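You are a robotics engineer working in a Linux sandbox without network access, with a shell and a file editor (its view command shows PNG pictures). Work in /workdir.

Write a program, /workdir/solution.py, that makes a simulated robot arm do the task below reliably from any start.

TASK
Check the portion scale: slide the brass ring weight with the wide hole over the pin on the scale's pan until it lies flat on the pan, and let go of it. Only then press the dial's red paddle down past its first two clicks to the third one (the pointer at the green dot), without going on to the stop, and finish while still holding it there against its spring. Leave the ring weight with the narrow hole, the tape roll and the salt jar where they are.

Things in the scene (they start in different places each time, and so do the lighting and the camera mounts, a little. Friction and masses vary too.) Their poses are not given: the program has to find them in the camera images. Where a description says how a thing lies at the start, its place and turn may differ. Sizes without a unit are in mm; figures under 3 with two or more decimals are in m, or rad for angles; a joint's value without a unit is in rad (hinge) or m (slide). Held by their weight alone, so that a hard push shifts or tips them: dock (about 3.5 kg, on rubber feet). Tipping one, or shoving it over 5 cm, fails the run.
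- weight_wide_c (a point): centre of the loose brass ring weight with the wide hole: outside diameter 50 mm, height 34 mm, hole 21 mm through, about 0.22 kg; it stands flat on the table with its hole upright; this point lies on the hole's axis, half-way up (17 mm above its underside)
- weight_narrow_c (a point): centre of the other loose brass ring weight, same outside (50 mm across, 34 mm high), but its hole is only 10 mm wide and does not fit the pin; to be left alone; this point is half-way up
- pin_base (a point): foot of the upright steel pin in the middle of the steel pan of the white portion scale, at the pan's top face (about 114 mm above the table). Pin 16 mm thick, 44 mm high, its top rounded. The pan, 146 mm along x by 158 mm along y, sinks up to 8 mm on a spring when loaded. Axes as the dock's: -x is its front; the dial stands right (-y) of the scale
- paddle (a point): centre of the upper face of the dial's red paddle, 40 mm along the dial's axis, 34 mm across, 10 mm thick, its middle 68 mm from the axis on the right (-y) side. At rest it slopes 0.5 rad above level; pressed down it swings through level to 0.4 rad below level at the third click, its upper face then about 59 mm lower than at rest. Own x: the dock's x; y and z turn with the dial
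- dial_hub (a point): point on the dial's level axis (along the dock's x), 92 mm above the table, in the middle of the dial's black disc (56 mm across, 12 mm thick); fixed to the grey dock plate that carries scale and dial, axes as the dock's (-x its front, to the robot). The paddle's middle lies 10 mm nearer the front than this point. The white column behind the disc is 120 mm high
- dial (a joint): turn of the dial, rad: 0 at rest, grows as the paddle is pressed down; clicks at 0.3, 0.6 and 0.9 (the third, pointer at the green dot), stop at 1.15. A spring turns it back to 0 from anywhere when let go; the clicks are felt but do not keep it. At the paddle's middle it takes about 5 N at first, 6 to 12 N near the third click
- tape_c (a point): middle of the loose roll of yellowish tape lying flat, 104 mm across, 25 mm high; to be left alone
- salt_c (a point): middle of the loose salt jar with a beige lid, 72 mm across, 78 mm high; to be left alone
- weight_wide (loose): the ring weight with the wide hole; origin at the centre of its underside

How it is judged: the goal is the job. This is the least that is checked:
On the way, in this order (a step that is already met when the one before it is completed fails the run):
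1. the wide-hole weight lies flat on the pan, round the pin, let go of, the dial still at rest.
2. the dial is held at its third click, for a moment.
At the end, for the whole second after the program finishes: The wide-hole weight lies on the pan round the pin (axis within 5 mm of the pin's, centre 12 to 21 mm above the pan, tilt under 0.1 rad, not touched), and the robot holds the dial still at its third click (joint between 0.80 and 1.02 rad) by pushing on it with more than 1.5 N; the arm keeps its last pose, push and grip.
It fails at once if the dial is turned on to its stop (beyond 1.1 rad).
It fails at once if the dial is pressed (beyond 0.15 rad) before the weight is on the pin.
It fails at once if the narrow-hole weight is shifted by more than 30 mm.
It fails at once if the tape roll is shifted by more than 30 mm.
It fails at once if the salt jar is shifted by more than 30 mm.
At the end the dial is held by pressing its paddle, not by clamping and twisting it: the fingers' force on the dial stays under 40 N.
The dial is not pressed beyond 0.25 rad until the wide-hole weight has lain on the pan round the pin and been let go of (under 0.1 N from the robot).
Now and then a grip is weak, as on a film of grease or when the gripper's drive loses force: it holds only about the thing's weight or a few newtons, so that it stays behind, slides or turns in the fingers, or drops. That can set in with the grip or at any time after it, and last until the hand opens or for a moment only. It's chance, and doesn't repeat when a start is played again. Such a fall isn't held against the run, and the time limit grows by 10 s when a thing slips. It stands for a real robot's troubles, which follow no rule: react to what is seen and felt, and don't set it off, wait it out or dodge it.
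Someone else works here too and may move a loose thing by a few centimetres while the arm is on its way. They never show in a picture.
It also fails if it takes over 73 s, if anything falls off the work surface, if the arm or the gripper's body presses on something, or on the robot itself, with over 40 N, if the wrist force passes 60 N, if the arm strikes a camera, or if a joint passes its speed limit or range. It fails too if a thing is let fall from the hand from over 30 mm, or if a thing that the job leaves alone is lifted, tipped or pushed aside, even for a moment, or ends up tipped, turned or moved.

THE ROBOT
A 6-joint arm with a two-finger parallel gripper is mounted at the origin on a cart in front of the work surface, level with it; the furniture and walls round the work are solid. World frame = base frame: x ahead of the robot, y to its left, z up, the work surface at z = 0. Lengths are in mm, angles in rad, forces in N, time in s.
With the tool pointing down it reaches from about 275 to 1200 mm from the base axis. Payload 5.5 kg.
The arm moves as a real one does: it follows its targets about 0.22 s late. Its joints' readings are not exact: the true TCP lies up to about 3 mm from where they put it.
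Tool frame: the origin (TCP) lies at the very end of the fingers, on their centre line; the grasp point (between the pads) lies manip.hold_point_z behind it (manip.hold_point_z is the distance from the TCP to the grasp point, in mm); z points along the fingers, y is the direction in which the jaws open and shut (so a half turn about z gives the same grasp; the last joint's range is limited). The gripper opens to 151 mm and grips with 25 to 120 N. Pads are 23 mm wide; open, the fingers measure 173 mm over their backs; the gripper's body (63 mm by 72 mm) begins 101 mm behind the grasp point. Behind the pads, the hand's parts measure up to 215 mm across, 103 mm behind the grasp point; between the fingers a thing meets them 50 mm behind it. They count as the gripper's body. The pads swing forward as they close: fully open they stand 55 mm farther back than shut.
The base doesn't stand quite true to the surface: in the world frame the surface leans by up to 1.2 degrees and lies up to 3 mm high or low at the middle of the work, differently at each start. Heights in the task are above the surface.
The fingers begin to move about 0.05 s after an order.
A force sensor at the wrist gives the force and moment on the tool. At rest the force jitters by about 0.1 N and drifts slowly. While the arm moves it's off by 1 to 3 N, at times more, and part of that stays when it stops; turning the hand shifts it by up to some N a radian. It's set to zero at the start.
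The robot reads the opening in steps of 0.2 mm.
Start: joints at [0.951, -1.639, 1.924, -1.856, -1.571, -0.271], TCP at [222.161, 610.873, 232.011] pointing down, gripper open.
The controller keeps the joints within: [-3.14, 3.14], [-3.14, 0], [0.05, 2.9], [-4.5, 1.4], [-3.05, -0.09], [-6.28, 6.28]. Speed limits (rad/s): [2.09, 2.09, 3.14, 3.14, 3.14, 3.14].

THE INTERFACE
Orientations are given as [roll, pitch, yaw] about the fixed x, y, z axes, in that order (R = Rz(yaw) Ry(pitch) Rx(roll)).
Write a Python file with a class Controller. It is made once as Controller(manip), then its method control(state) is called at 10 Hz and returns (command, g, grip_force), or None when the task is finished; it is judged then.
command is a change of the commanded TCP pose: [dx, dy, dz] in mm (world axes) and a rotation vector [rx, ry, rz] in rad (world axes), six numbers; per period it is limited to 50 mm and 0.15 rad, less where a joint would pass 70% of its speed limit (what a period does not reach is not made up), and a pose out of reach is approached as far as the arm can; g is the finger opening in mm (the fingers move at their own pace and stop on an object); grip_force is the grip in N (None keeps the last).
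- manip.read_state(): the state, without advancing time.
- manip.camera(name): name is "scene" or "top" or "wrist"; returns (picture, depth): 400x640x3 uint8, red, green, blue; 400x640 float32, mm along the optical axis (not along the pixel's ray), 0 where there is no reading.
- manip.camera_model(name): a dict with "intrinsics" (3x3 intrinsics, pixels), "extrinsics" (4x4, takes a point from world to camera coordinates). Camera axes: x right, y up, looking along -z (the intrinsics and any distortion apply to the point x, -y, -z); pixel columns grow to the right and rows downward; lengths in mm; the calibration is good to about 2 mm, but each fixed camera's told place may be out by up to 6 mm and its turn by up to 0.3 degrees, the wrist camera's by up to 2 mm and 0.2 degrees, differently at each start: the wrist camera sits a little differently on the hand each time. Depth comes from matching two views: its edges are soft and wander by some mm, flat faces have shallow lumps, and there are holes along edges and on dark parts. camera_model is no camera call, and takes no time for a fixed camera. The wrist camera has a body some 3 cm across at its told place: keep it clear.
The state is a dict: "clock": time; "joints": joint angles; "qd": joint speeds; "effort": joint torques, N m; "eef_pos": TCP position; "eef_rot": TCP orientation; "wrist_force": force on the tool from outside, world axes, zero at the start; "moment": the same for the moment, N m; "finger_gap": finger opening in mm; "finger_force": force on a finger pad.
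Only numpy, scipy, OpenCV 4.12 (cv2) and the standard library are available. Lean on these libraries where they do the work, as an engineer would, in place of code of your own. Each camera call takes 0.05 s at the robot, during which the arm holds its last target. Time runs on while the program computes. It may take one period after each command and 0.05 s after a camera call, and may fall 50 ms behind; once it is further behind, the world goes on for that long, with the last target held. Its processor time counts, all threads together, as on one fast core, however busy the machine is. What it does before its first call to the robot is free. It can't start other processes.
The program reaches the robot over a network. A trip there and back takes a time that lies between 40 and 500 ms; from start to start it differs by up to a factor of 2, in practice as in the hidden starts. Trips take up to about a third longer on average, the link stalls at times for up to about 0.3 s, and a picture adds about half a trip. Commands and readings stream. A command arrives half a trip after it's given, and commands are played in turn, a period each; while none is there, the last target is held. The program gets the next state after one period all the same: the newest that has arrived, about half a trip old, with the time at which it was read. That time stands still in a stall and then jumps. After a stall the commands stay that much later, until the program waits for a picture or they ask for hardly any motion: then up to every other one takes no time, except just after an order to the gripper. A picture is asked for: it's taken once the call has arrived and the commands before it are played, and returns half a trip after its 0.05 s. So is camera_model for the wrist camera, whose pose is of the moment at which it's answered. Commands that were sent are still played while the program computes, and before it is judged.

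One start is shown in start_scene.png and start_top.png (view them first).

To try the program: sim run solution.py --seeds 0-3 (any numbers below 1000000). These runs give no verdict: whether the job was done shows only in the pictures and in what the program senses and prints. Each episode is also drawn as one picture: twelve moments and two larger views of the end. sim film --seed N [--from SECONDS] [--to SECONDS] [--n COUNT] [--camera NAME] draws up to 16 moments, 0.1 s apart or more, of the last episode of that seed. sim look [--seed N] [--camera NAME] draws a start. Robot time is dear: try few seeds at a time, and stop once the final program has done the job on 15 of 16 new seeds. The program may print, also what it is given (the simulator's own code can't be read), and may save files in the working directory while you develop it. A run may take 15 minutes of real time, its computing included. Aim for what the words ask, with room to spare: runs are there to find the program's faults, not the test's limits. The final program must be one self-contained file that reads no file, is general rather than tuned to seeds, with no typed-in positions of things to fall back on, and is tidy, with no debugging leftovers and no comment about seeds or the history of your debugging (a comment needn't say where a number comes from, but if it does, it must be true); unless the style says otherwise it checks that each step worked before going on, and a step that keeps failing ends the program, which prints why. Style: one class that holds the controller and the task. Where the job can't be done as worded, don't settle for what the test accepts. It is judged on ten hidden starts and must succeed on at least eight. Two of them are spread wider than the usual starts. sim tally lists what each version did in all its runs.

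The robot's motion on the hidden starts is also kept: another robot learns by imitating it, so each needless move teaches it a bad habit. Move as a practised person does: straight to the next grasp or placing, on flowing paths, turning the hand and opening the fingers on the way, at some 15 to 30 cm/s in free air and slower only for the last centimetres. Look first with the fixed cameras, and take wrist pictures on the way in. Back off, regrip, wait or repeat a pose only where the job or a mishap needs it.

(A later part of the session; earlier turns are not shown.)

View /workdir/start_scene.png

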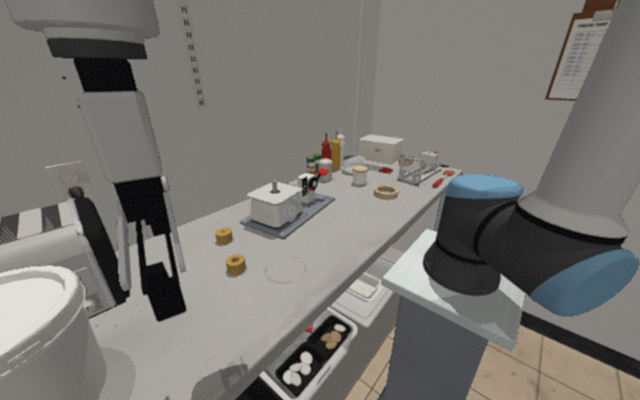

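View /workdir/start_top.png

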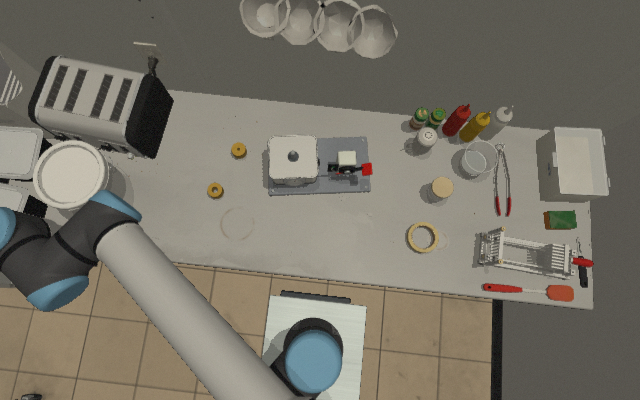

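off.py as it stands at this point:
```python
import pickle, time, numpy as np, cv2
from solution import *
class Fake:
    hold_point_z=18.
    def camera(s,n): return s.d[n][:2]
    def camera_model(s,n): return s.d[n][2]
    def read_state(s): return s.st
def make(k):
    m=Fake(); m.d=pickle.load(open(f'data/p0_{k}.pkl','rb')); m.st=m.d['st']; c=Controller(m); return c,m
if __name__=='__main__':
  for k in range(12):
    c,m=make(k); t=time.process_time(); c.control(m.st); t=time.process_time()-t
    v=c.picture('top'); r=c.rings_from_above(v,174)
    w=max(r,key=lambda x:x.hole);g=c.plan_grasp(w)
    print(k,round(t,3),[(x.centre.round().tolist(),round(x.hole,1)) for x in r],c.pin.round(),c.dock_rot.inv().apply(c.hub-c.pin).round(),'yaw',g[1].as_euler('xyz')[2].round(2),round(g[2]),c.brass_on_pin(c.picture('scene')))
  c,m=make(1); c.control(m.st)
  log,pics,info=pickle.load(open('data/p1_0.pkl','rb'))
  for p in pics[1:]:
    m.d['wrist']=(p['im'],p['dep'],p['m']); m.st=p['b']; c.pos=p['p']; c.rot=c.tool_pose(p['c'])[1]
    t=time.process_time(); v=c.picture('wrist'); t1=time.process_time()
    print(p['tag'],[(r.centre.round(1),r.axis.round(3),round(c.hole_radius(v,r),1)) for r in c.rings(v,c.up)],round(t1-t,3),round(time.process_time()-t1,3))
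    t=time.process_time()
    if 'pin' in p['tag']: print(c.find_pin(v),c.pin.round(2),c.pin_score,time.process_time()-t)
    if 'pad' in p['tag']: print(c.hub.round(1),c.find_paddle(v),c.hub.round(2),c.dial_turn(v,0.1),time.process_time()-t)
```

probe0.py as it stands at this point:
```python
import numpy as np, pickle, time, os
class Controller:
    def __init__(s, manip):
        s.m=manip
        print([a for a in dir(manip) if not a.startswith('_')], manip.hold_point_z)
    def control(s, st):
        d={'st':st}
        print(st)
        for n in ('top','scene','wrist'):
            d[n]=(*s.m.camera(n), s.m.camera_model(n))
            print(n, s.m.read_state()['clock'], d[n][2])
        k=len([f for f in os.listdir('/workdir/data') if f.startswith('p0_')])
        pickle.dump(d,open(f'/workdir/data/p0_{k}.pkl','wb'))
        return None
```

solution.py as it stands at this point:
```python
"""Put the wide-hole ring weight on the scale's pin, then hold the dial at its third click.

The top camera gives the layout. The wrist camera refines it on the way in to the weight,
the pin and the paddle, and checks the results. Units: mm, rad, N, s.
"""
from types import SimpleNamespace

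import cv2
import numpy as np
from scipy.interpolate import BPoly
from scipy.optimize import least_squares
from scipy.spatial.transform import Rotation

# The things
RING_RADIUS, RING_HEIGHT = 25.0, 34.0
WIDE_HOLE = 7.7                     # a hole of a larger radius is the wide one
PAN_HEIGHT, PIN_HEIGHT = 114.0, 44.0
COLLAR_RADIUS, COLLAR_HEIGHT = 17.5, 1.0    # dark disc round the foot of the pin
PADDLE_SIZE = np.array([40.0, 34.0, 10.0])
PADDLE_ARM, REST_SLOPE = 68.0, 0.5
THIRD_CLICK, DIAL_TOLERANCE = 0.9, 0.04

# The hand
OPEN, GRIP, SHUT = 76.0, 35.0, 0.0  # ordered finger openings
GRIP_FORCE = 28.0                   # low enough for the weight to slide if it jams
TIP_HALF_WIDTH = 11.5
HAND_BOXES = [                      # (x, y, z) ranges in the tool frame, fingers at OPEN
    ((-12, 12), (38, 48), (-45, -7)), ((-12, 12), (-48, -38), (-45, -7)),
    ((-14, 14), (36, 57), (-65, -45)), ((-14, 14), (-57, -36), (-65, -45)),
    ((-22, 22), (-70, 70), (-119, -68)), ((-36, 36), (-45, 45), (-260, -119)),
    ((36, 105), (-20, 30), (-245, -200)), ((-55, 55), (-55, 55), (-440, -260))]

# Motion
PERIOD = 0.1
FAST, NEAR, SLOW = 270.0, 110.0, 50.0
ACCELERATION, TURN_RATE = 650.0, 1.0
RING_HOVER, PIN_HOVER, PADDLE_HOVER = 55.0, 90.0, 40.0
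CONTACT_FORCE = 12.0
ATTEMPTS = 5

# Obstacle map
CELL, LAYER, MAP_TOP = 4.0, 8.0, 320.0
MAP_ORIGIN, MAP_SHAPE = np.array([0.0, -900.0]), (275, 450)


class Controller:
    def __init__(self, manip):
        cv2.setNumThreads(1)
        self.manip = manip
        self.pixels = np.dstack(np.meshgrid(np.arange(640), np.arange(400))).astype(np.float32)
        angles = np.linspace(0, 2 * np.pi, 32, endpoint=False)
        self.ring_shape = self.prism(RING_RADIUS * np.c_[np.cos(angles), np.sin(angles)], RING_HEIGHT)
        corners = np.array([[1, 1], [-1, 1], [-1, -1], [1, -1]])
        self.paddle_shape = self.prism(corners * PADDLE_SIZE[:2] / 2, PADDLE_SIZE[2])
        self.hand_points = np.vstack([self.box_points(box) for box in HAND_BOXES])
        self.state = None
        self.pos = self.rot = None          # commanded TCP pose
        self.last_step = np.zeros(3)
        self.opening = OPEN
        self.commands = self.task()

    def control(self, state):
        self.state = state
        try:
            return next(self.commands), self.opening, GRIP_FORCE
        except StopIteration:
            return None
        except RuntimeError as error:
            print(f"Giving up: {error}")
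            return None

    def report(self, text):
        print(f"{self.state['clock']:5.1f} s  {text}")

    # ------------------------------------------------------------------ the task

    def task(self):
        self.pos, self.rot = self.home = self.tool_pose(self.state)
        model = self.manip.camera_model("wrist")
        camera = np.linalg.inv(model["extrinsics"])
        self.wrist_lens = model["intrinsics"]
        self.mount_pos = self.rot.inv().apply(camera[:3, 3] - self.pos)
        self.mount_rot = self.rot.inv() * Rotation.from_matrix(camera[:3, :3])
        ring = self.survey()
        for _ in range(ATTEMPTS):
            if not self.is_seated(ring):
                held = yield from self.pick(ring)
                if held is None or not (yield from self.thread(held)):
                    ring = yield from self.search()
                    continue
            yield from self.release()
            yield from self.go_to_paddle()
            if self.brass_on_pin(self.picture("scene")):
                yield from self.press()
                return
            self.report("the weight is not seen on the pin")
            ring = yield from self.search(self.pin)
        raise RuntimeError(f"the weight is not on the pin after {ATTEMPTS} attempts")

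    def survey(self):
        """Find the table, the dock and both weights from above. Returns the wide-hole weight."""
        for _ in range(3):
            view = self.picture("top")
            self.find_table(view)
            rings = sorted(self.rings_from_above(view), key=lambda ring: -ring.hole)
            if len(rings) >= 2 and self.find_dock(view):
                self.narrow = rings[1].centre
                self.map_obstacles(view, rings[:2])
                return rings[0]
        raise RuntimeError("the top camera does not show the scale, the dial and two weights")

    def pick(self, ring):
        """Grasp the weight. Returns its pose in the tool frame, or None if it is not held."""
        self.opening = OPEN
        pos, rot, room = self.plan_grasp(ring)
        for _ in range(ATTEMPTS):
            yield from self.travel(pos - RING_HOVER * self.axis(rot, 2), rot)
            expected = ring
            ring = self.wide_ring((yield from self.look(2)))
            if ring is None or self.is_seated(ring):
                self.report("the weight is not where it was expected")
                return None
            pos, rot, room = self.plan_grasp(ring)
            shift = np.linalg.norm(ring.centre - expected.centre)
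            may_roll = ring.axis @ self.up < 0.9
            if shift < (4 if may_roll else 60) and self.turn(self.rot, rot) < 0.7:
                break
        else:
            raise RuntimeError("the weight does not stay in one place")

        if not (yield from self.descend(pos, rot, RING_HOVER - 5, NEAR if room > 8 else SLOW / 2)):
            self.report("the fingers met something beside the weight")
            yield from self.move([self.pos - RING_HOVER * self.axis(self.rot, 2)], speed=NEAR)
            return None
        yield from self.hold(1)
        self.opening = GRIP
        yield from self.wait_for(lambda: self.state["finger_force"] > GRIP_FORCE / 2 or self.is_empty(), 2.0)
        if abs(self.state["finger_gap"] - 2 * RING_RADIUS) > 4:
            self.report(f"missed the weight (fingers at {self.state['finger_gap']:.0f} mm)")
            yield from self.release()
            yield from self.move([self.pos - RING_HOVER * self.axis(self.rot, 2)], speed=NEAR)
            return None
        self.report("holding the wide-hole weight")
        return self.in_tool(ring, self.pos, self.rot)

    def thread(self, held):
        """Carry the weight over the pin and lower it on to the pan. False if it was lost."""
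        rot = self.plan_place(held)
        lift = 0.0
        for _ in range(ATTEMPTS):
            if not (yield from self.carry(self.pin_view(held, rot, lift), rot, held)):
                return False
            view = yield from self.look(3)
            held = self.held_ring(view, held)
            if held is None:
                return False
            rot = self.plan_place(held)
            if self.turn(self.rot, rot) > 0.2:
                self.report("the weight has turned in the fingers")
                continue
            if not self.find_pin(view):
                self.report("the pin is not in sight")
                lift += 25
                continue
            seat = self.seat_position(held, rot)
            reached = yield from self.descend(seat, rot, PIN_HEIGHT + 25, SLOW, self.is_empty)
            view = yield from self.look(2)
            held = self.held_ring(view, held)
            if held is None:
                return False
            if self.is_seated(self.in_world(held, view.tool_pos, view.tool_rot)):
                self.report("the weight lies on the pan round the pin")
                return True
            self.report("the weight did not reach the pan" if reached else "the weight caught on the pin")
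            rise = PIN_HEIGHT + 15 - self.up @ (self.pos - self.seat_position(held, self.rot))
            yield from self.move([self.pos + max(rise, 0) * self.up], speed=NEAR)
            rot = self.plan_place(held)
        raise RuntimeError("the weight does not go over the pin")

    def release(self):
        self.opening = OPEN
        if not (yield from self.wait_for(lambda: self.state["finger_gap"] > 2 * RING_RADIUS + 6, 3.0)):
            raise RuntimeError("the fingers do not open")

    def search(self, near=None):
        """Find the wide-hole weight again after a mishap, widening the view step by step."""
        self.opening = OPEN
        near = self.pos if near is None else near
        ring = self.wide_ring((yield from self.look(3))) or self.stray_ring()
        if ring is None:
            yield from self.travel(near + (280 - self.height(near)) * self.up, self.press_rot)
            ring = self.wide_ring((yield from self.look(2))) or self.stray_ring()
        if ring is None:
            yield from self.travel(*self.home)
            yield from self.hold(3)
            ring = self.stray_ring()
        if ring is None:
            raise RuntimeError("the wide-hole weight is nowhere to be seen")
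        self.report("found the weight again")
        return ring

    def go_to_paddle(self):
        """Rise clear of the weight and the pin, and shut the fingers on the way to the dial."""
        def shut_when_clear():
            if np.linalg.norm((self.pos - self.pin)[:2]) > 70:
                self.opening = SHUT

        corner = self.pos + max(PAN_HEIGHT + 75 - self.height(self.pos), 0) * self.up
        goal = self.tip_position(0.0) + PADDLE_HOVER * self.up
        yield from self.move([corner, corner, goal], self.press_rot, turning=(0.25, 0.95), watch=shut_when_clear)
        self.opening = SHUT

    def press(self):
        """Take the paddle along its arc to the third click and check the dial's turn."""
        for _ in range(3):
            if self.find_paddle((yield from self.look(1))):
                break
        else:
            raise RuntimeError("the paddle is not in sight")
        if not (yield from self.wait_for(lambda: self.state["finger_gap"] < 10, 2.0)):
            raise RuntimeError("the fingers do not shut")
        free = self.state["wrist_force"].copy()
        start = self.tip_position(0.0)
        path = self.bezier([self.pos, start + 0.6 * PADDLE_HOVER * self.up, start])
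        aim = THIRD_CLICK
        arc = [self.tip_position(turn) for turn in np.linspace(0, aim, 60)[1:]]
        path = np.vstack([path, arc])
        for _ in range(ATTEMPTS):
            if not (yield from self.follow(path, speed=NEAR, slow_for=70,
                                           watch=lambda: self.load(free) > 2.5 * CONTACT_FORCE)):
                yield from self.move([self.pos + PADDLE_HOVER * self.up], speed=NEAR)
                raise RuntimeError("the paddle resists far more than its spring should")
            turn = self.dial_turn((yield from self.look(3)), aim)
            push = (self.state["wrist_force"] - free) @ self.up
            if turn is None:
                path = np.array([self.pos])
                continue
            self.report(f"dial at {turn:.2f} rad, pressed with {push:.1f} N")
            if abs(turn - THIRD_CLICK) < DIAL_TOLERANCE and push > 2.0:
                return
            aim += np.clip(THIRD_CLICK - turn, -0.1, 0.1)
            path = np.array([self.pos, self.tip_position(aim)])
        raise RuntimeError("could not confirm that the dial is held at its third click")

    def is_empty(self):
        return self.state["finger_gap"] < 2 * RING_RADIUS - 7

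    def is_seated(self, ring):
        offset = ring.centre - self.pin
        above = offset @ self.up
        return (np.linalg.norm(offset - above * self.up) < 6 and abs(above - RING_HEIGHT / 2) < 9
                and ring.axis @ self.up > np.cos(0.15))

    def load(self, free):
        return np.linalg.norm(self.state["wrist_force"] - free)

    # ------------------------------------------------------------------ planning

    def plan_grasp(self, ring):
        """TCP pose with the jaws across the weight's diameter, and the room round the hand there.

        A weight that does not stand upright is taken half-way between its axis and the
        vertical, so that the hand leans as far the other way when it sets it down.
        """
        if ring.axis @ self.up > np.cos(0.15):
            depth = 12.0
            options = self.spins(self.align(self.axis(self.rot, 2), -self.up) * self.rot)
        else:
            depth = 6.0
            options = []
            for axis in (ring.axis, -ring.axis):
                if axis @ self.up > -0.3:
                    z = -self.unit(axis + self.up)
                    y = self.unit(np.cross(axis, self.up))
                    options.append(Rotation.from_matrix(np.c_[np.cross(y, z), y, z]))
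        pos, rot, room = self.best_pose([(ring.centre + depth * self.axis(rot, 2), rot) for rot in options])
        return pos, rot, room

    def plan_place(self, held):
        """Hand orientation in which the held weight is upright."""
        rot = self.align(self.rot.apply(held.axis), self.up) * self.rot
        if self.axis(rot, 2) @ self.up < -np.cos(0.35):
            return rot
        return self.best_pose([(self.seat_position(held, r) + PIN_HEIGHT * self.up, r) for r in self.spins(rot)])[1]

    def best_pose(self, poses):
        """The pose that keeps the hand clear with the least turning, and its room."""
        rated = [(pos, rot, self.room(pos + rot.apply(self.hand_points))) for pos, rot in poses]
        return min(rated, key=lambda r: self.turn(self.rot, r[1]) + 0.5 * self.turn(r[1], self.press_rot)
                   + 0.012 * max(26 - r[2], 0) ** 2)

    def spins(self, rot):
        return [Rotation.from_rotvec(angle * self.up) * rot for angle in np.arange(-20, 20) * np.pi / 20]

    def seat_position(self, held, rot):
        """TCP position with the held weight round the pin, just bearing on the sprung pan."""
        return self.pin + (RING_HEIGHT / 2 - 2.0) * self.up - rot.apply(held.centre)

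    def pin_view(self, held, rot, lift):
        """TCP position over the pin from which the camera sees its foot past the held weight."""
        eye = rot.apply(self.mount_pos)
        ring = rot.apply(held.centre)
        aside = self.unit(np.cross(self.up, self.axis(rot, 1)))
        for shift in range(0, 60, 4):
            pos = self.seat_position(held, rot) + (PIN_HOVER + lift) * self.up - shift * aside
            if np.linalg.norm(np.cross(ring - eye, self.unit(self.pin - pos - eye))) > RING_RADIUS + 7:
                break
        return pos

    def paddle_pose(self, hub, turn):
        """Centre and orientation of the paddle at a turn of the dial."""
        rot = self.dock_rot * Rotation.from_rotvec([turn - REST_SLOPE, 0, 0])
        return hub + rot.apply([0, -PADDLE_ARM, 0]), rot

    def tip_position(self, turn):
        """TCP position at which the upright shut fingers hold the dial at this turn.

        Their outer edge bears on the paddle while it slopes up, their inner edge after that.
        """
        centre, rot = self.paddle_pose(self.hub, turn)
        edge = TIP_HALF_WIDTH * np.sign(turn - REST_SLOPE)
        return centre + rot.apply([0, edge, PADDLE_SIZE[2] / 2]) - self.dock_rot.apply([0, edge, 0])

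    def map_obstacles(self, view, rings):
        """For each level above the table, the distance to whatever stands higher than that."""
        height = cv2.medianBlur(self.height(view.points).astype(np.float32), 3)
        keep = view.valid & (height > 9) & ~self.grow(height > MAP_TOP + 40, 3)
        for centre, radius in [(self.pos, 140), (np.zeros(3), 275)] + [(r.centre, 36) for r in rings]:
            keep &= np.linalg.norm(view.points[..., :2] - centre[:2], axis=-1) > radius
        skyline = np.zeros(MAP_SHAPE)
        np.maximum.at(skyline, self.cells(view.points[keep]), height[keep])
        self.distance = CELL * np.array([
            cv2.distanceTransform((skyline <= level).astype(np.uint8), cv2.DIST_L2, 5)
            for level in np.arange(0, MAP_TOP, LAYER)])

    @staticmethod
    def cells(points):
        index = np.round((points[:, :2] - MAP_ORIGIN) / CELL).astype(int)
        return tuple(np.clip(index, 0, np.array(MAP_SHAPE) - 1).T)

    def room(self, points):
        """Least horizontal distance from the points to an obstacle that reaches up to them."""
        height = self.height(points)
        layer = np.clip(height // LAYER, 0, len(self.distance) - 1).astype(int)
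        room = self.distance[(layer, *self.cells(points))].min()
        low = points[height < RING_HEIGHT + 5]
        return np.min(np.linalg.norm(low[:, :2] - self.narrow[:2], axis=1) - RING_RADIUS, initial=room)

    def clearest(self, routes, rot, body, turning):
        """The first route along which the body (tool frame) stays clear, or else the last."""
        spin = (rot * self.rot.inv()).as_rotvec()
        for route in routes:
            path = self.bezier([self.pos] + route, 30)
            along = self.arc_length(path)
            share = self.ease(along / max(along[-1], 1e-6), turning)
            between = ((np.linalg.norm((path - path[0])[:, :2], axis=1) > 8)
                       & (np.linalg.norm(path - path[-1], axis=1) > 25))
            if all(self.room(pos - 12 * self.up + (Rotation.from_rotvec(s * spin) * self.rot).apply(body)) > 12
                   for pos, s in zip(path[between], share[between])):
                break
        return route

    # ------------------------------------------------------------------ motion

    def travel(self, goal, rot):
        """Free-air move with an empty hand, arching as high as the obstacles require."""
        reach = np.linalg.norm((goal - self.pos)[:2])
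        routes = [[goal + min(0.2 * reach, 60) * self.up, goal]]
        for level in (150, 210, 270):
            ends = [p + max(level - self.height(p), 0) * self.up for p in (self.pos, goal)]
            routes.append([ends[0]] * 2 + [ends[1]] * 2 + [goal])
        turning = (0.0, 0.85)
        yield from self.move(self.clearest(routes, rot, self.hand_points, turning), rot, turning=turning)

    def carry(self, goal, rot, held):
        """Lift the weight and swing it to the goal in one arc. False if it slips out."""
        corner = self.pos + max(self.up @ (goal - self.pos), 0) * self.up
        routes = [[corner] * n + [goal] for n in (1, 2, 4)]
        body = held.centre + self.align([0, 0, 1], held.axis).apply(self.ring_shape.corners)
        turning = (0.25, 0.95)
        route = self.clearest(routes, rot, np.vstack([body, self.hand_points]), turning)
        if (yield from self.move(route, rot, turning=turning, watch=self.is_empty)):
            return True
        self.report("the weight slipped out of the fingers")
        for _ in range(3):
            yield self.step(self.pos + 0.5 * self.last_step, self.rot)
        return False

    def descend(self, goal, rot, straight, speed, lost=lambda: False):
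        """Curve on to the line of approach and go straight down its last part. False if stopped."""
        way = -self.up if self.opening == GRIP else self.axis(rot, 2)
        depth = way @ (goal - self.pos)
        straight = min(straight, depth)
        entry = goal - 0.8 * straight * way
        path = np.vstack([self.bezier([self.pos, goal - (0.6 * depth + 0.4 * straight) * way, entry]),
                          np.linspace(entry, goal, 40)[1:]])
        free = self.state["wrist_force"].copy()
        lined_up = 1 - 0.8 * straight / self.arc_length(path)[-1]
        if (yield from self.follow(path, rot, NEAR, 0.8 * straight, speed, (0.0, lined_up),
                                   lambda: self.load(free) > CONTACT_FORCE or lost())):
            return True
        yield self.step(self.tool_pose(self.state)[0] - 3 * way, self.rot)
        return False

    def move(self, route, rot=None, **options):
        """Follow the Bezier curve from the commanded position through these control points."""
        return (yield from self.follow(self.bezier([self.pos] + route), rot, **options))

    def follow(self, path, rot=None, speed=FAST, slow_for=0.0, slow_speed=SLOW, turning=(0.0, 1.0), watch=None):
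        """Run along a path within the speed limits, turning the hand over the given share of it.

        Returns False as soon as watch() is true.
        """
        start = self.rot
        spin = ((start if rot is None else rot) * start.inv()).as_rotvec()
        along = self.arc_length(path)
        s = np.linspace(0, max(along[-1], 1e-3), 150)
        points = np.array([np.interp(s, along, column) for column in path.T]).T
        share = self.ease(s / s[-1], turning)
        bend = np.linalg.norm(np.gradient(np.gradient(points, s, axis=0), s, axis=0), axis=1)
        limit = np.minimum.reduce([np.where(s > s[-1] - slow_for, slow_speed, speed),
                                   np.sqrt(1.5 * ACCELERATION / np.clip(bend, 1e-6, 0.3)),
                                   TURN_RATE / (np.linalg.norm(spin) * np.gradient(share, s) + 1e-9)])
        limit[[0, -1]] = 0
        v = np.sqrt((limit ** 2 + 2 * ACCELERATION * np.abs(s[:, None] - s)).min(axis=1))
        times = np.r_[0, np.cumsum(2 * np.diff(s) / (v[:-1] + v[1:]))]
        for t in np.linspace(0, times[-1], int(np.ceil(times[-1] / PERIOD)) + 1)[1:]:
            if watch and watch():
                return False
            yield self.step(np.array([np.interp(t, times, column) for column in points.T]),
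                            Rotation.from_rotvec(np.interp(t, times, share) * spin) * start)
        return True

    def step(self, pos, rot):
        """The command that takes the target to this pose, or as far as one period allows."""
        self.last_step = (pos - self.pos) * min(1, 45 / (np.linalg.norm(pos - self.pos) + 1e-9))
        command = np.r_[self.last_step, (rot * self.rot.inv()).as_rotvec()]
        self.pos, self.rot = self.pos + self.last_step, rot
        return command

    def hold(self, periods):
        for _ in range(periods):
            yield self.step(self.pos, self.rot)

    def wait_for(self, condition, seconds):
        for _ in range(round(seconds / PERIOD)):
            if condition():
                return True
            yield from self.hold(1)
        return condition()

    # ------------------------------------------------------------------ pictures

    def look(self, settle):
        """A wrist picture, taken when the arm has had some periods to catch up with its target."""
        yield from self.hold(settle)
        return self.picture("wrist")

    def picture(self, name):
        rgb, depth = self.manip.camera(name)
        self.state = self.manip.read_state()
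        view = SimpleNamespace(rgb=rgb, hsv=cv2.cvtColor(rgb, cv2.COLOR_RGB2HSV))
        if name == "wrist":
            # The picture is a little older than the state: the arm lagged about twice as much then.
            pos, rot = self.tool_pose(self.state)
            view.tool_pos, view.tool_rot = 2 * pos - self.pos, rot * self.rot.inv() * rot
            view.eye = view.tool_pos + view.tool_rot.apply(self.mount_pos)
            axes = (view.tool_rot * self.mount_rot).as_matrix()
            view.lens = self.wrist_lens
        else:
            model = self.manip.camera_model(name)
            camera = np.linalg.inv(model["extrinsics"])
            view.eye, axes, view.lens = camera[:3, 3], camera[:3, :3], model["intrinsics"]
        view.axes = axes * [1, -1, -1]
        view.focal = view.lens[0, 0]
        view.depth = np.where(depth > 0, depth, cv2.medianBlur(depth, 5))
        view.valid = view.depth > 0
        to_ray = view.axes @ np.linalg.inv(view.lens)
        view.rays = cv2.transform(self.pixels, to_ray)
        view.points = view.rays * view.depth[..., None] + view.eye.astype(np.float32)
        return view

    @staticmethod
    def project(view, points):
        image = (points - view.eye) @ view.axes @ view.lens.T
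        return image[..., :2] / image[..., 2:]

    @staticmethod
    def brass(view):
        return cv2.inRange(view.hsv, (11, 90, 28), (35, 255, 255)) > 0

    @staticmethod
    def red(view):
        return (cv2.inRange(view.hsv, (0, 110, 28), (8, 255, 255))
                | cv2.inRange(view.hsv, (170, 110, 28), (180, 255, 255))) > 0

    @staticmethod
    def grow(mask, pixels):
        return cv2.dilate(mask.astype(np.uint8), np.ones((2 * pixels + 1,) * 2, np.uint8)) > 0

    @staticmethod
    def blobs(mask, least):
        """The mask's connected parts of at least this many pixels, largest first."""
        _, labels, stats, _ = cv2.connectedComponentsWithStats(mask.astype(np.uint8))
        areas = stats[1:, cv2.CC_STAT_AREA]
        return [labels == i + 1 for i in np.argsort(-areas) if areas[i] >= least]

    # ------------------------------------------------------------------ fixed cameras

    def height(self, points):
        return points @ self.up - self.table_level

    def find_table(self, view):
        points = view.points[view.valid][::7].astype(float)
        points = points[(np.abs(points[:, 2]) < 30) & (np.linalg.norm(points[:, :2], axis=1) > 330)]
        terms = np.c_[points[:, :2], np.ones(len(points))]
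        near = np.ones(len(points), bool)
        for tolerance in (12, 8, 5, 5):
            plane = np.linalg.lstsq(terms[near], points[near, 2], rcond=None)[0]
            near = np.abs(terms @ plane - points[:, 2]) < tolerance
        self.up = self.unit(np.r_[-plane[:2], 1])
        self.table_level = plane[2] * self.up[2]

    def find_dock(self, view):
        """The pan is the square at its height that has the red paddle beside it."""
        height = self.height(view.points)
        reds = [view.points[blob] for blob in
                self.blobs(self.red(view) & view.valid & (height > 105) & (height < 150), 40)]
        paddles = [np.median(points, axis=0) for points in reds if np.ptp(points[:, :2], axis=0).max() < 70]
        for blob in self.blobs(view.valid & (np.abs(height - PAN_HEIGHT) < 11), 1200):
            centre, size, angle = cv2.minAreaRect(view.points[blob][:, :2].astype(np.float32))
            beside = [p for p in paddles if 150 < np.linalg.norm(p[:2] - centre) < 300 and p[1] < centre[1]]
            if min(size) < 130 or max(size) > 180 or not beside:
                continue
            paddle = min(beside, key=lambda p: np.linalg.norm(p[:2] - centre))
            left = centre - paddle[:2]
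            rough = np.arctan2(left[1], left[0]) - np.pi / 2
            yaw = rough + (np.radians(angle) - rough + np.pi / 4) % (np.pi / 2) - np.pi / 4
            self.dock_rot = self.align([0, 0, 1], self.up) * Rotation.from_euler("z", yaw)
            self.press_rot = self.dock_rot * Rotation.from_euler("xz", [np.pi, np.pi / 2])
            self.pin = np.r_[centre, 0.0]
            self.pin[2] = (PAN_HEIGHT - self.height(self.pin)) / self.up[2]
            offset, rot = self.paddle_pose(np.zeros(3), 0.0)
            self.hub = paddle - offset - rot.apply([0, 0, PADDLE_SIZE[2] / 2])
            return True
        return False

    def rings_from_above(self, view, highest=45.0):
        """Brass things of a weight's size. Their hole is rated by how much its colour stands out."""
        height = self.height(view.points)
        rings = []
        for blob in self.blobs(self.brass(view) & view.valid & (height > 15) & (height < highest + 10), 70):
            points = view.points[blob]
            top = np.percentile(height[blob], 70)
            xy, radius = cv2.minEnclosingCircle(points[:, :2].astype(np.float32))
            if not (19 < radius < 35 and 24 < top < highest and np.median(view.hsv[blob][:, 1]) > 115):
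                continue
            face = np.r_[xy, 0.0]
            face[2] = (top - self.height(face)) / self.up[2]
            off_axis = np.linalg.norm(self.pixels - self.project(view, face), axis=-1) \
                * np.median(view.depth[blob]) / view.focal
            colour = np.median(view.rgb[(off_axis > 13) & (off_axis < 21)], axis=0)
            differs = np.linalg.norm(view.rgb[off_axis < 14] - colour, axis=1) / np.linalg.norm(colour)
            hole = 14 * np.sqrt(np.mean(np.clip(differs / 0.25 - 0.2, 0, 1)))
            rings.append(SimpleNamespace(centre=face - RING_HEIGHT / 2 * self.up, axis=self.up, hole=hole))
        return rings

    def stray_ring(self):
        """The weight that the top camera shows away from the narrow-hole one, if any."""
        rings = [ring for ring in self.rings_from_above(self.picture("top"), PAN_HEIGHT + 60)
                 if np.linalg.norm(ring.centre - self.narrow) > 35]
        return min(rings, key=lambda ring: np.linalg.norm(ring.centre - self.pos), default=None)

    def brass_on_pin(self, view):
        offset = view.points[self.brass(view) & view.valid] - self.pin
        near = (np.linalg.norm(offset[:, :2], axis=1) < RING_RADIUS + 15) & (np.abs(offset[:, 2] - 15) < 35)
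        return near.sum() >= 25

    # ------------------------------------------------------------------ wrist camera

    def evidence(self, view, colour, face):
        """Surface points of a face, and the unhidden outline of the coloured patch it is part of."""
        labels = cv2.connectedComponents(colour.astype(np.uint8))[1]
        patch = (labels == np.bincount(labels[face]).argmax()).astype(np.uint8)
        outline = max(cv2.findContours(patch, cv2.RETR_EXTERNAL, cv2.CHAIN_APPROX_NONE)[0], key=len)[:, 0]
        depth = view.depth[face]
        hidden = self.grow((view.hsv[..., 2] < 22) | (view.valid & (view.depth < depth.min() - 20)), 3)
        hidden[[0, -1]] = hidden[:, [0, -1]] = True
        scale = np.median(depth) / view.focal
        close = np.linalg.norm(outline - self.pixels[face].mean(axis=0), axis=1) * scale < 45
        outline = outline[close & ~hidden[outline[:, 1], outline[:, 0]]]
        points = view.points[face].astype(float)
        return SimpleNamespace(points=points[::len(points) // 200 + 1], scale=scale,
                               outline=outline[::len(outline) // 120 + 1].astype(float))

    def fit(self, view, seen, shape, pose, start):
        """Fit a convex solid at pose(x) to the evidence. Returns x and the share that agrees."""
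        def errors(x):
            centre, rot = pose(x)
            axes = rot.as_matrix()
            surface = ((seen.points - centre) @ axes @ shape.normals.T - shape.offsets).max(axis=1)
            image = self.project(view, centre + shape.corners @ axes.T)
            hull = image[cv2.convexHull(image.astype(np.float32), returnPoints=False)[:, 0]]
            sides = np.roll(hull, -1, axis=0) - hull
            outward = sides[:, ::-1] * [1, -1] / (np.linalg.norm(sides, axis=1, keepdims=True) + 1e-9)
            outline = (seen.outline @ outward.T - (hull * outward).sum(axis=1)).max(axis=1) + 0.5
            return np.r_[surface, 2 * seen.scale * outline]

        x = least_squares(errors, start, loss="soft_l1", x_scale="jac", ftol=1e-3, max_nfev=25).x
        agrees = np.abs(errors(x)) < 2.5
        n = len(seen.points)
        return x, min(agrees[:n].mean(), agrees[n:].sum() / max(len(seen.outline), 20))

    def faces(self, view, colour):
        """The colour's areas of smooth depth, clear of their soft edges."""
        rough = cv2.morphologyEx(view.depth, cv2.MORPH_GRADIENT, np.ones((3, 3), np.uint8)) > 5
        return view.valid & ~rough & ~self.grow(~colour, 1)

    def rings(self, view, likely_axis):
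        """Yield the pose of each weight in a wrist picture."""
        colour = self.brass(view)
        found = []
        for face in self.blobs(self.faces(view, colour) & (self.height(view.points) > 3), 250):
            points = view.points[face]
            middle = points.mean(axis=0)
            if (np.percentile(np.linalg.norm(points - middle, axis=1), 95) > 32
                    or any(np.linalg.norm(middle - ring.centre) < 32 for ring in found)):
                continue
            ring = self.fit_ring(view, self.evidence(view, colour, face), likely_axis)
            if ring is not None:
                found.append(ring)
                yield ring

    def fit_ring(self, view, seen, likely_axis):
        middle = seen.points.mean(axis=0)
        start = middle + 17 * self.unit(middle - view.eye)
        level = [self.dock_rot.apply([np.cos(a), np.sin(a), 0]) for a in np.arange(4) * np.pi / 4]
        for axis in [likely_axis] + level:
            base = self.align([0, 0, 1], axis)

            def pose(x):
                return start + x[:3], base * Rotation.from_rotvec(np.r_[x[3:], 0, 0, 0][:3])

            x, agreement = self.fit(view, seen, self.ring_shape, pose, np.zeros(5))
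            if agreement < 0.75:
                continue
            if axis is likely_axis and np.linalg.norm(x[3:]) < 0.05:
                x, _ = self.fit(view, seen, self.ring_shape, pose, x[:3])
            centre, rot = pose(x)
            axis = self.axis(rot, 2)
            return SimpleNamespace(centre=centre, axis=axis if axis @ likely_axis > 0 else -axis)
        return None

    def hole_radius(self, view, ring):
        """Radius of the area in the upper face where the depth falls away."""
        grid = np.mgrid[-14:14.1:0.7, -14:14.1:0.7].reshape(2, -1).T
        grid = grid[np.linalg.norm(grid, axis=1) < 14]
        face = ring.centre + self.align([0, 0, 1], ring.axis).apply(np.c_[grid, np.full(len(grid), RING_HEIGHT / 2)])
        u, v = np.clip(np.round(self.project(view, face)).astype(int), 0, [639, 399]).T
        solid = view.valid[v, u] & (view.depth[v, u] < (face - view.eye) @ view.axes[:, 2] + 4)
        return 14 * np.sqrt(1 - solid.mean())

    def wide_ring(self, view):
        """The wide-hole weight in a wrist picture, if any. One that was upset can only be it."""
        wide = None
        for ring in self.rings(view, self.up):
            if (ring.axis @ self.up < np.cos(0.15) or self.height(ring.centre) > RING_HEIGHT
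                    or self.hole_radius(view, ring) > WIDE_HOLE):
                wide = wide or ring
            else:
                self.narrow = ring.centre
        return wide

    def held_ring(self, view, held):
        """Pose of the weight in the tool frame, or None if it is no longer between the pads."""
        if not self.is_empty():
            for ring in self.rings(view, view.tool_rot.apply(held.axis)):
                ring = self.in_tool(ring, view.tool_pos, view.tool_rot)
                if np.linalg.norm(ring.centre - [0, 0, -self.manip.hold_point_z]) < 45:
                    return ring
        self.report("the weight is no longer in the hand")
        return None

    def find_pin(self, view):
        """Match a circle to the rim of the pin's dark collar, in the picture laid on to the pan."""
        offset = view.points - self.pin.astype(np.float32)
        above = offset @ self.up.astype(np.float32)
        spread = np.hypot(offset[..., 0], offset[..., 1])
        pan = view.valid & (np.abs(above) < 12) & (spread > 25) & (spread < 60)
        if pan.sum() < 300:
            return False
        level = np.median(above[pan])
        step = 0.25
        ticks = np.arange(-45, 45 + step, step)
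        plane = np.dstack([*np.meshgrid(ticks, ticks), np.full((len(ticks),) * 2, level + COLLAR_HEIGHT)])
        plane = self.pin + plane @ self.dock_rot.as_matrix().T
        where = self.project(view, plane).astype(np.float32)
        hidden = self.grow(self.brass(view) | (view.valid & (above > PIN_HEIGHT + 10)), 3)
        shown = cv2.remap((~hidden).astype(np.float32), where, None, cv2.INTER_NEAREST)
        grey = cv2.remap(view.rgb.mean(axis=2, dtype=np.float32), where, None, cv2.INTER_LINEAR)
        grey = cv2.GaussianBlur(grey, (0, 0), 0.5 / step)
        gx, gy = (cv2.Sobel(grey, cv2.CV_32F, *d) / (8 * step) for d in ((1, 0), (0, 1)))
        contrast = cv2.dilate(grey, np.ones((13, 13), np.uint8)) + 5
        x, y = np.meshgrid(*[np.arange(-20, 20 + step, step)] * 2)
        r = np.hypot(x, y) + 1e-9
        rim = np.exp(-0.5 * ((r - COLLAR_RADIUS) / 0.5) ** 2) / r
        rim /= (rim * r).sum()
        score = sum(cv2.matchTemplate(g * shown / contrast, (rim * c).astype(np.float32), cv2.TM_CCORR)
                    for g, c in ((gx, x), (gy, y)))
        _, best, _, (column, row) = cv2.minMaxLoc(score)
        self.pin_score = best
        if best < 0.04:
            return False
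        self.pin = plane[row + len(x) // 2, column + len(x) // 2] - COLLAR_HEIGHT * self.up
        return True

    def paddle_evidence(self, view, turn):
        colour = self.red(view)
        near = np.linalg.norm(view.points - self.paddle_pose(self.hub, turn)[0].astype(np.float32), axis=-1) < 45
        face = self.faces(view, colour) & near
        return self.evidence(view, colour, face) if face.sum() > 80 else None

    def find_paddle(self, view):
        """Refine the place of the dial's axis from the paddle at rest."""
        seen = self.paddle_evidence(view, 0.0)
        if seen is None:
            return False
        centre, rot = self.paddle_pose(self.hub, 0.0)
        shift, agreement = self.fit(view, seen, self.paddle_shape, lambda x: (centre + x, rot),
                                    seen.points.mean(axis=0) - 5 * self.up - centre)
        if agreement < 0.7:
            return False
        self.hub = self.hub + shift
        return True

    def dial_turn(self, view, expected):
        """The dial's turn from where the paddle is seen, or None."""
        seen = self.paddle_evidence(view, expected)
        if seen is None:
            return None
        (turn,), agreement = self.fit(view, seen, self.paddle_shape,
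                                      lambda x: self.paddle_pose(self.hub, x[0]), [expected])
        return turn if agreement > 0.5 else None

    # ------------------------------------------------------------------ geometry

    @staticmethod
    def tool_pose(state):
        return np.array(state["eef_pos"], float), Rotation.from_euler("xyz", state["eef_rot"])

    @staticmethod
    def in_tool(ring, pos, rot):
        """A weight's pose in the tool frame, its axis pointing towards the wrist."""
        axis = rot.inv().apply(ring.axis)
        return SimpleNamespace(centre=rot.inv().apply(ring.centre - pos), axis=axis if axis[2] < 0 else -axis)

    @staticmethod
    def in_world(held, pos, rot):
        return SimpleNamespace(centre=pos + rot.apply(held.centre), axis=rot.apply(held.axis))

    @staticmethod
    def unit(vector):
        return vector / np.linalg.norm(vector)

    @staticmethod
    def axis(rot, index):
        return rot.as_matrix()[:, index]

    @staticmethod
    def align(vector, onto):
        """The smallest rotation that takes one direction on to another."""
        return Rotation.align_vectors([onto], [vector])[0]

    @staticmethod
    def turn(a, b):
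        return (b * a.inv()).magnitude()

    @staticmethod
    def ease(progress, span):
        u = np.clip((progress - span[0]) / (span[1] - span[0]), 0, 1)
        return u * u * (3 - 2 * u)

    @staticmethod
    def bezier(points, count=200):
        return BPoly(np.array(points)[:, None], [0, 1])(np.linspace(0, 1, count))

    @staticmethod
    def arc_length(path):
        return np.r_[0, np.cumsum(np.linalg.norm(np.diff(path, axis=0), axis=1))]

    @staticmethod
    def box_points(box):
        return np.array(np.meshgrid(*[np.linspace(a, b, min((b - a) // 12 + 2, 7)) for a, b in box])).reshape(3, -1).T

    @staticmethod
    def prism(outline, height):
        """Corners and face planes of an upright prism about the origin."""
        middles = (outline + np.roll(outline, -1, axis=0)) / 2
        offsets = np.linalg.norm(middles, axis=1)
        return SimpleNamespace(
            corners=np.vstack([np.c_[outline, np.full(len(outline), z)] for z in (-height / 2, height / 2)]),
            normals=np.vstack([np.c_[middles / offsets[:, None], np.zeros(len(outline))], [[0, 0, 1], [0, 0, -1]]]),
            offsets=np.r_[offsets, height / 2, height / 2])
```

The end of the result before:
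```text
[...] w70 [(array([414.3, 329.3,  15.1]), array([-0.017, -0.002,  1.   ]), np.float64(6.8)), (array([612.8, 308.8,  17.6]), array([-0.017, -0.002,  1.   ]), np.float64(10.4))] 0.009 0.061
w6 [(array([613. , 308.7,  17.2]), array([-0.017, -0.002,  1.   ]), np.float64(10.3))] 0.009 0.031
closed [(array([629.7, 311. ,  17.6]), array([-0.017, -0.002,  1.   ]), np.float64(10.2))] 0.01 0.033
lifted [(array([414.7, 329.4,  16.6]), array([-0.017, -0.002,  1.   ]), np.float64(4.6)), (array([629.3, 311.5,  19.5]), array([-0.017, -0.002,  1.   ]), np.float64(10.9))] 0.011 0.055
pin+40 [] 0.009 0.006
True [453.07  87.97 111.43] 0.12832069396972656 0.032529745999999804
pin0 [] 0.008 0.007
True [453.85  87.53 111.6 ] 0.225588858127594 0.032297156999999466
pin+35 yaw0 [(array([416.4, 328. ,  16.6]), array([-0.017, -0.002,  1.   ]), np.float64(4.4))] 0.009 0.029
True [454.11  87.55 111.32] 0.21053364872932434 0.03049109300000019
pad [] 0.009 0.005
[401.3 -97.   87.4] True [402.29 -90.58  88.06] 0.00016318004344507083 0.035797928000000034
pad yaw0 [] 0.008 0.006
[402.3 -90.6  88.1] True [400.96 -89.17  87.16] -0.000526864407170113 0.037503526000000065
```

```bash
cd /workdir; python3 - <<'E'
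s=open('/workdir/solution.py').read()
a=s.index('    def rings_from_above'); b=s.index('            face = np.r_[xy, 0.0]')
s=s[:a]+'''    def rings_from_above(self, view, highest=45.0):
        """Brass things of a weight's size. Their hole is rated by how much its colour stands out."""
        height = self.height(view.points)
        green = cv2.inRange(view.hsv, (40, 90, 28), (90, 255, 255)) > 0
        rings = []
        for blob in self.blobs(self.brass(view) & view.valid & (height > 15), 70):
            top = np.percentile(height[blob], 70)
            xy, size, _ = cv2.minAreaRect(view.points[blob][:, :2].astype(np.float32))
            if not (26 < min(size) and 40 < max(size) < 64 and 24 < top < highest
                    and np.median(view.hsv[blob][:, 1]) > 115):
                continue
'''.replace('''        green = cv2.inRange(view.hsv, (40, 90, 28), (90, 255, 255)) > 0
''','')+s[b:]
s=s.replace('''        u, v = np.clip(np.round(self.project(view, face)).astype(int), 0, [639, 399]).T
        solid = view.valid[v, u] & (view.depth[v, u] < (face - view.eye) @ view.axes[:, 2] + 4)
        return 14 * np.sqrt(1 - solid.mean())''','''        u, v = np.clip(np.round(self.project(view, face)).astype(int), 0, [639, 399]).T
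        sunk = ~view.valid[v, u] | (view.depth[v, u] > (face - view.eye) @ view.axes[:, 2] + 4)
        return 14 * np.sqrt(np.mean(sunk & (u % 639 > 0) & (v % 399 > 0)))''')
open('/workdir/solution.py','w').write(s)
E
cat > t3.py <<'E'
from off import *
for k in range(12):
    c,m=make(k); c.control(m.st); view=c.picture('top'); height=c.height(view.points)
    print(k,end=' ')
    for blob in c.blobs(c.brass(view) & view.valid & (height > 15), 70):
        xy, size, _ = cv2.minAreaRect(view.points[blob][:, :2].astype(np.float32))
        if max(size)<80: print((round(xy[0]),round(xy[1]),sorted(round(x) for x in size),round(np.percentile(height[blob], 70)),np.median(view.hsv[blob],0).astype(int).tolist()),end=' ')
    print()
E
OMP_NUM_THREADS=1 python3 t3.py
```

```text
0 (778, -459, [54, 79], 148, [22, 200, 89]) (576, -350, [69, 70], 80, [20, 95, 193]) (365, 358, [49, 49], 34, [18, 177, 185]) (644, 304, [46, 56], 33, [18, 175, 178]) (488, -732, [29, 64], 29, [15, 174, 90]) 
1 (779, -467, [57, 72], 150, [22, 193, 91]) (412, 319, [47, 51], 35, [20, 168, 188]) (623, 281, [48, 50], 33, [20, 166, 179]) (495, -741, [22, 62], 30, [14, 173, 92]) 
2 (781, -471, [56, 79], 150, [22, 200, 108]) (463, 342, [46, 52], 34, [22, 169, 231]) (487, 234, [45, 51], 32, [21, 171, 228]) 
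3 (539, 334, [49, 50], 35, [26, 166, 198]) (475, 245, [48, 49], 33, [27, 162, 198]) 
4 (767, -460, [54, 59], 151, [22, 200, 89]) (405, 345, [47, 49], 33, [23, 170, 201]) (607, 320, [47, 53], 33, [22, 169, 201]) (369, -287, [29, 78], 25, [26, 93, 201]) (485, -733, [14, 58], 31, [14, 173, 81]) (385, -348, [22, 57], 24, [26, 93, 199]) 
5 (599, 295, [44, 52], 34, [22, 141, 172]) (469, 228, [41, 51], 32, [23, 139, 172]) 
6 (381, 331, [49, 49], 32, [24, 163, 187]) (612, 315, [48, 52], 33, [22, 166, 186]) 
7 (535, 285, [46, 55], 34, [22, 170, 202]) (497, 360, [47, 49], 34, [21, 170, 199]) 
8 (543, 284, [48, 50], 34, [21, 177, 205]) (373, 282, [48, 50], 32, [24, 170, 204]) 
9 (401, 326, [49, 54], 36, [19, 162, 217]) (543, 298, [48, 53], 33, [19, 162, 213]) (486, -741, [31, 70], 30, [14, 175, 105]) 
10 (767, -460, [55, 57], 150, [22, 197, 93]) (603, 296, [45, 53], 35, [20, 173, 190]) (407, 281, [47, 53], 34, [20, 172, 184]) 
11 (545, 413, [47, 53], 33, [20, 164, 210]) (429, 265, [47, 47], 32, [23, 158, 213]) (486, -738, [32, 68], 32, [15, 171, 77])
```

```bash
cd /workdir; python3 - <<'E'
s=open('/workdir/solution.py').read()
s=s.replace('''            if not (26 < min(size) and 40 < max(size) < 64 and 24 < top < highest
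                    and np.median(view.hsv[blob][:, 1]) > 115):''','''            if not (35 < min(size) and max(size) < 66 and 24 < top < highest
                    and np.ptp(np.percentile(height[blob], [10, 90])) < 35
                    and np.median(view.hsv[blob][:, 1]) > 110):''')
open('/workdir/solution.py','w').write(s)
E
OMP_NUM_THREADS=1 python3 off.py | head -12 | cut -c1-150
cat > devtail.py <<'E'

import pickle, os, time, traceback
Base=Controller
class Controller(Base):
    def __init__(s,m):
        Base.__init__(s,m); s.log=[]; s.pics=[]; s.notes=[]
    def picture(s,name):
        v=Base.picture(s,name)
        s.pics.append(dict(name=name,rgb=v.rgb,depth=v.depth,state=s.state,pos=s.pos.copy(),rot=s.rot,eye=v.eye,axes=v.axes,lens=v.lens,
            ctx={k:getattr(s,k,None) for k in ('pin','hub','up','table_level','dock_rot','press_rot','narrow','mount_pos','mount_rot','wrist_lens')}))
        if name=='wrist': s.report(f"   pic {len(s.pics)-1} lag {(s.state['eef_pos']-s.pos).round(1)} F {s.state['wrist_force'].round(1)} gap {s.state['finger_gap']:.1f} ff {s.state['finger_force']:.1f}")
        return v
    def wide_ring(s,v):
        r=Base.wide_ring(s,v)
        if r: s.report(f"   wide {r.centre.round(1)} axis {r.axis.round(2)} hole {s.hole_radius(v,r):.1f}")
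        return r
    def held_ring(s,v,h):
        r=Base.held_ring(s,v,h)
        if r:
            w=s.in_world(r,v.tool_pos,v.tool_rot)
            s.report(f"   held {r.centre.round(1)} (was {h.centre.round(1)}) axis {r.axis.round(3)} rel pin {s.dock_rot.inv().apply(w.centre-s.pin).round(1)}")
        return r
    def find_pin(s,v):
        p=s.pin; r=Base.find_pin(s,v); s.report(f"   pin {r} {s.pin.round(1)} moved {(s.pin-p).round(1)} score {getattr(s,'pin_score',0):.3f}"); return r
    def find_paddle(s,v):
        p=s.hub; r=Base.find_paddle(s,v); s.report(f"   hub {r} moved {(s.hub-p).round(1)} rel pin {s.dock_rot.inv().apply(s.hub-s.pin).round(1)}"); return r
    def plan_grasp(s,ring):
        r=Base.plan_grasp(s,ring); s.report(f"   grasp {r[0].round()} rpy {r[1].as_euler('xyz').round(2)} room {r[2]:.0f}"); return r
    def control(s,st):
        try: c=Base.control(s,st)
        except Exception: traceback.print_exc(file=__import__('sys').stdout); c=None
        s.log.append((st,s.pos.copy(),s.opening))
        c=s.tamper(c)
        if c is None:
            k=len([f for f in os.listdir('/workdir/data') if f.startswith('r_')])
            name=f'/workdir/data/r_{k}_{int(s.pin[0])}.pkl'; print(name)
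            pickle.dump((s.log,s.pics),open(name,'wb'))
        return c
    def tamper(s,c): return c
E
cat solution.py devtail.py > dev.py; sim run dev.py --seeds 3
```

```text
0 0.249 [([364.0, 358.0, 16.0], np.float64(5.6)), ([643.0, 304.0, 9.0], np.float64(11.0))] [485. 224. 111.] [ -54. -177.  -24.] yaw 1.06 22 False
1 0.224 [([413.0, 319.0, 18.0], np.float64(6.1)), ([623.0, 281.0, 19.0], np.float64(10.9))] [452.  79. 115.] [ -66. -171.  -26.] yaw 1.22 120 False
2 0.219 [([463.0, 342.0, 24.0], np.float64(6.0)), ([487.0, 235.0, 21.0], np.float64(11.5))] [686.  94. 119.] [ -60. -178.  -23.] yaw 1.22 57 False
3 0.183 [([539.0, 335.0, 17.0], np.float64(5.9)), ([475.0, 245.0, 14.0], np.float64(11.1))] [496.  92. 109.] [ -54. -177.  -25.] yaw 1.22 28 False
4 0.184 [([405.0, 345.0, 13.0], np.float64(6.2)), ([607.0, 320.0, 10.0], np.float64(10.9))] [598.   2. 110.] [ -65. -174.  -24.] yaw 1.22 129 False
5 0.194 [([598.0, 295.0, 24.0], np.float64(6.0)), ([469.0, 228.0, 24.0], np.float64(11.0))] [511.  42. 122.] [ -57. -180.  -22.] yaw 1.22 62 False
6 0.217 [([381.0, 331.0, 22.0], np.float64(5.8)), ([612.0, 315.0, 25.0], np.float64(11.2))] [494.  23. 117.] [ -59. -175.  -22.] yaw 1.22 35 False
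7 0.233 [([534.0, 284.0, 14.0], np.float64(6.2)), ([496.0, 360.0, 14.0], np.float64(11.4))] [509.  21. 114.] [ -50. -176.  -24.] yaw 1.38 30 False
8 0.205 [([543.0, 284.0, 19.0], np.float64(5.9)), ([373.0, 282.0, 18.0], np.float64(11.2))] [591.  94. 115.] [ -68. -174.  -23.] yaw 1.22 96 False
9 0.22 [([401.0, 326.0, 22.0], np.float64(5.5)), ([542.0, 298.0, 17.0], np.float64(10.8))] [598.  88. 112.] [ -54. -179.  -23.] yaw 1.22 70 False
10 0.213 [([603.0, 296.0, 11.0], np.float64(6.0)), ([407.0, 281.0, 10.0], np.float64(11.3))] [518. -34. 110.] [ -65. -175.  -25.] yaw 1.22 123 False
11 0.232 [([546.0, 413.0, 17.0], np.float64(11.0)), ([429.0, 265.0, 15.0], np.float64(5.9))] [652.  34. 120.] [ -67. -173.  -24.] yaw 1.22 98 False
seed 3: ran (18.53 s, 0.32 s of it while the program computed)
  peaks (forces smoothed over 0.04 s; joint_speed as a share of its limit): {'wrist_N': 16.9, 'joint_speed': 0.4}; upsets: ['weight_wide was moved 25 mm at 2.1 s']
  printed:
      0.3 s     grasp [623. 282.   9.] rpy [ 3.13 -0.01  1.22] room 118
      3.5 s     pic 1 lag [-0.7  0.5  1.2] F [-0.2 -0.1 -0.3] gap 76.0 ff 0.0
      3.5 s     wide [613.3 308.5  16.7] axis [-0.02 -0.    1.  ] hole 10.4
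      3.5 s     grasp [613. 308.   5.] rpy [ 3.13 -0.01  1.22] room 125
      4.9 s  holding the wide-hole weight
      7.3 s     pic 2 lag [ 0.2  0.6 -0.3] F [-0.1 -0.3 -3.2] gap 48.2 ff 29.4
      7.3 s     held [  0.2   0.  -11. ] (was [  0.   0. -12.]) axis [ 0.  0. -1.] rel pin [ -2.4  -6.2 103.5]
      7.3 s     pin True [453.5  87.5 111.4] moved [-1.   7.  -3.2] score 0.197
      9.5 s     pic 3 lag [-0.2  0.   0.6] F [-0.2 -0.1 -0.7] gap 48.2 ff 29.5
      9.5 s     held [  0.3  -0.  -11.1] (was [  0.2   0.  -11. ]) axis [ 0.  0. -1.] rel pin [-0.3  0.2 16.3]
      9.5 s  the weight lies on the pan round the pin
     12.0 s     pic 5 lag [0.1 0.5 0.1] F [ 0.1  0.1 -0.3] gap 0.0 ff 0.0
     12.0 s     hub True moved [ 2.1  5.1 -0.9] rel pin [ -49.8 -177.5  -22.2]
     14.4 s     pic 6 lag [ 0.5 -1.1  1.2] F [-0.7 -5.9  6.2] gap 0.0 ff 4.0
     15.1 s     pic 7 lag [ 0.5 -1.1  0.9] F [-0.9 -5.6  6.5] gap 0.0 ff 4.1
     15.1 s  dial at 0.85 rad, pressed with 6.8 N
     15.8 s     pic 8 lag [ 0.6 -1.3  1.1] F [-1.4 -6.4  8.3] gap 0.0 ff 5.1
     16.5 s     pic 9 lag [ 0.6 -1.2  1. ] F [-1.6 -6.3  8.7] gap 0.0 ff 5.1
     17.1 s     pic 10 lag [ 0.6 -1.2  1. ] F [-1.5 -6.4  8.4] gap 0.0 ff 5.1
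    Giving up: could not confirm that the dial is held at its third click
    /workdir/data/r_0_453.pkl
seed 3 drawn, picture: /workdir/pics/film_14_3.png
1 run
```

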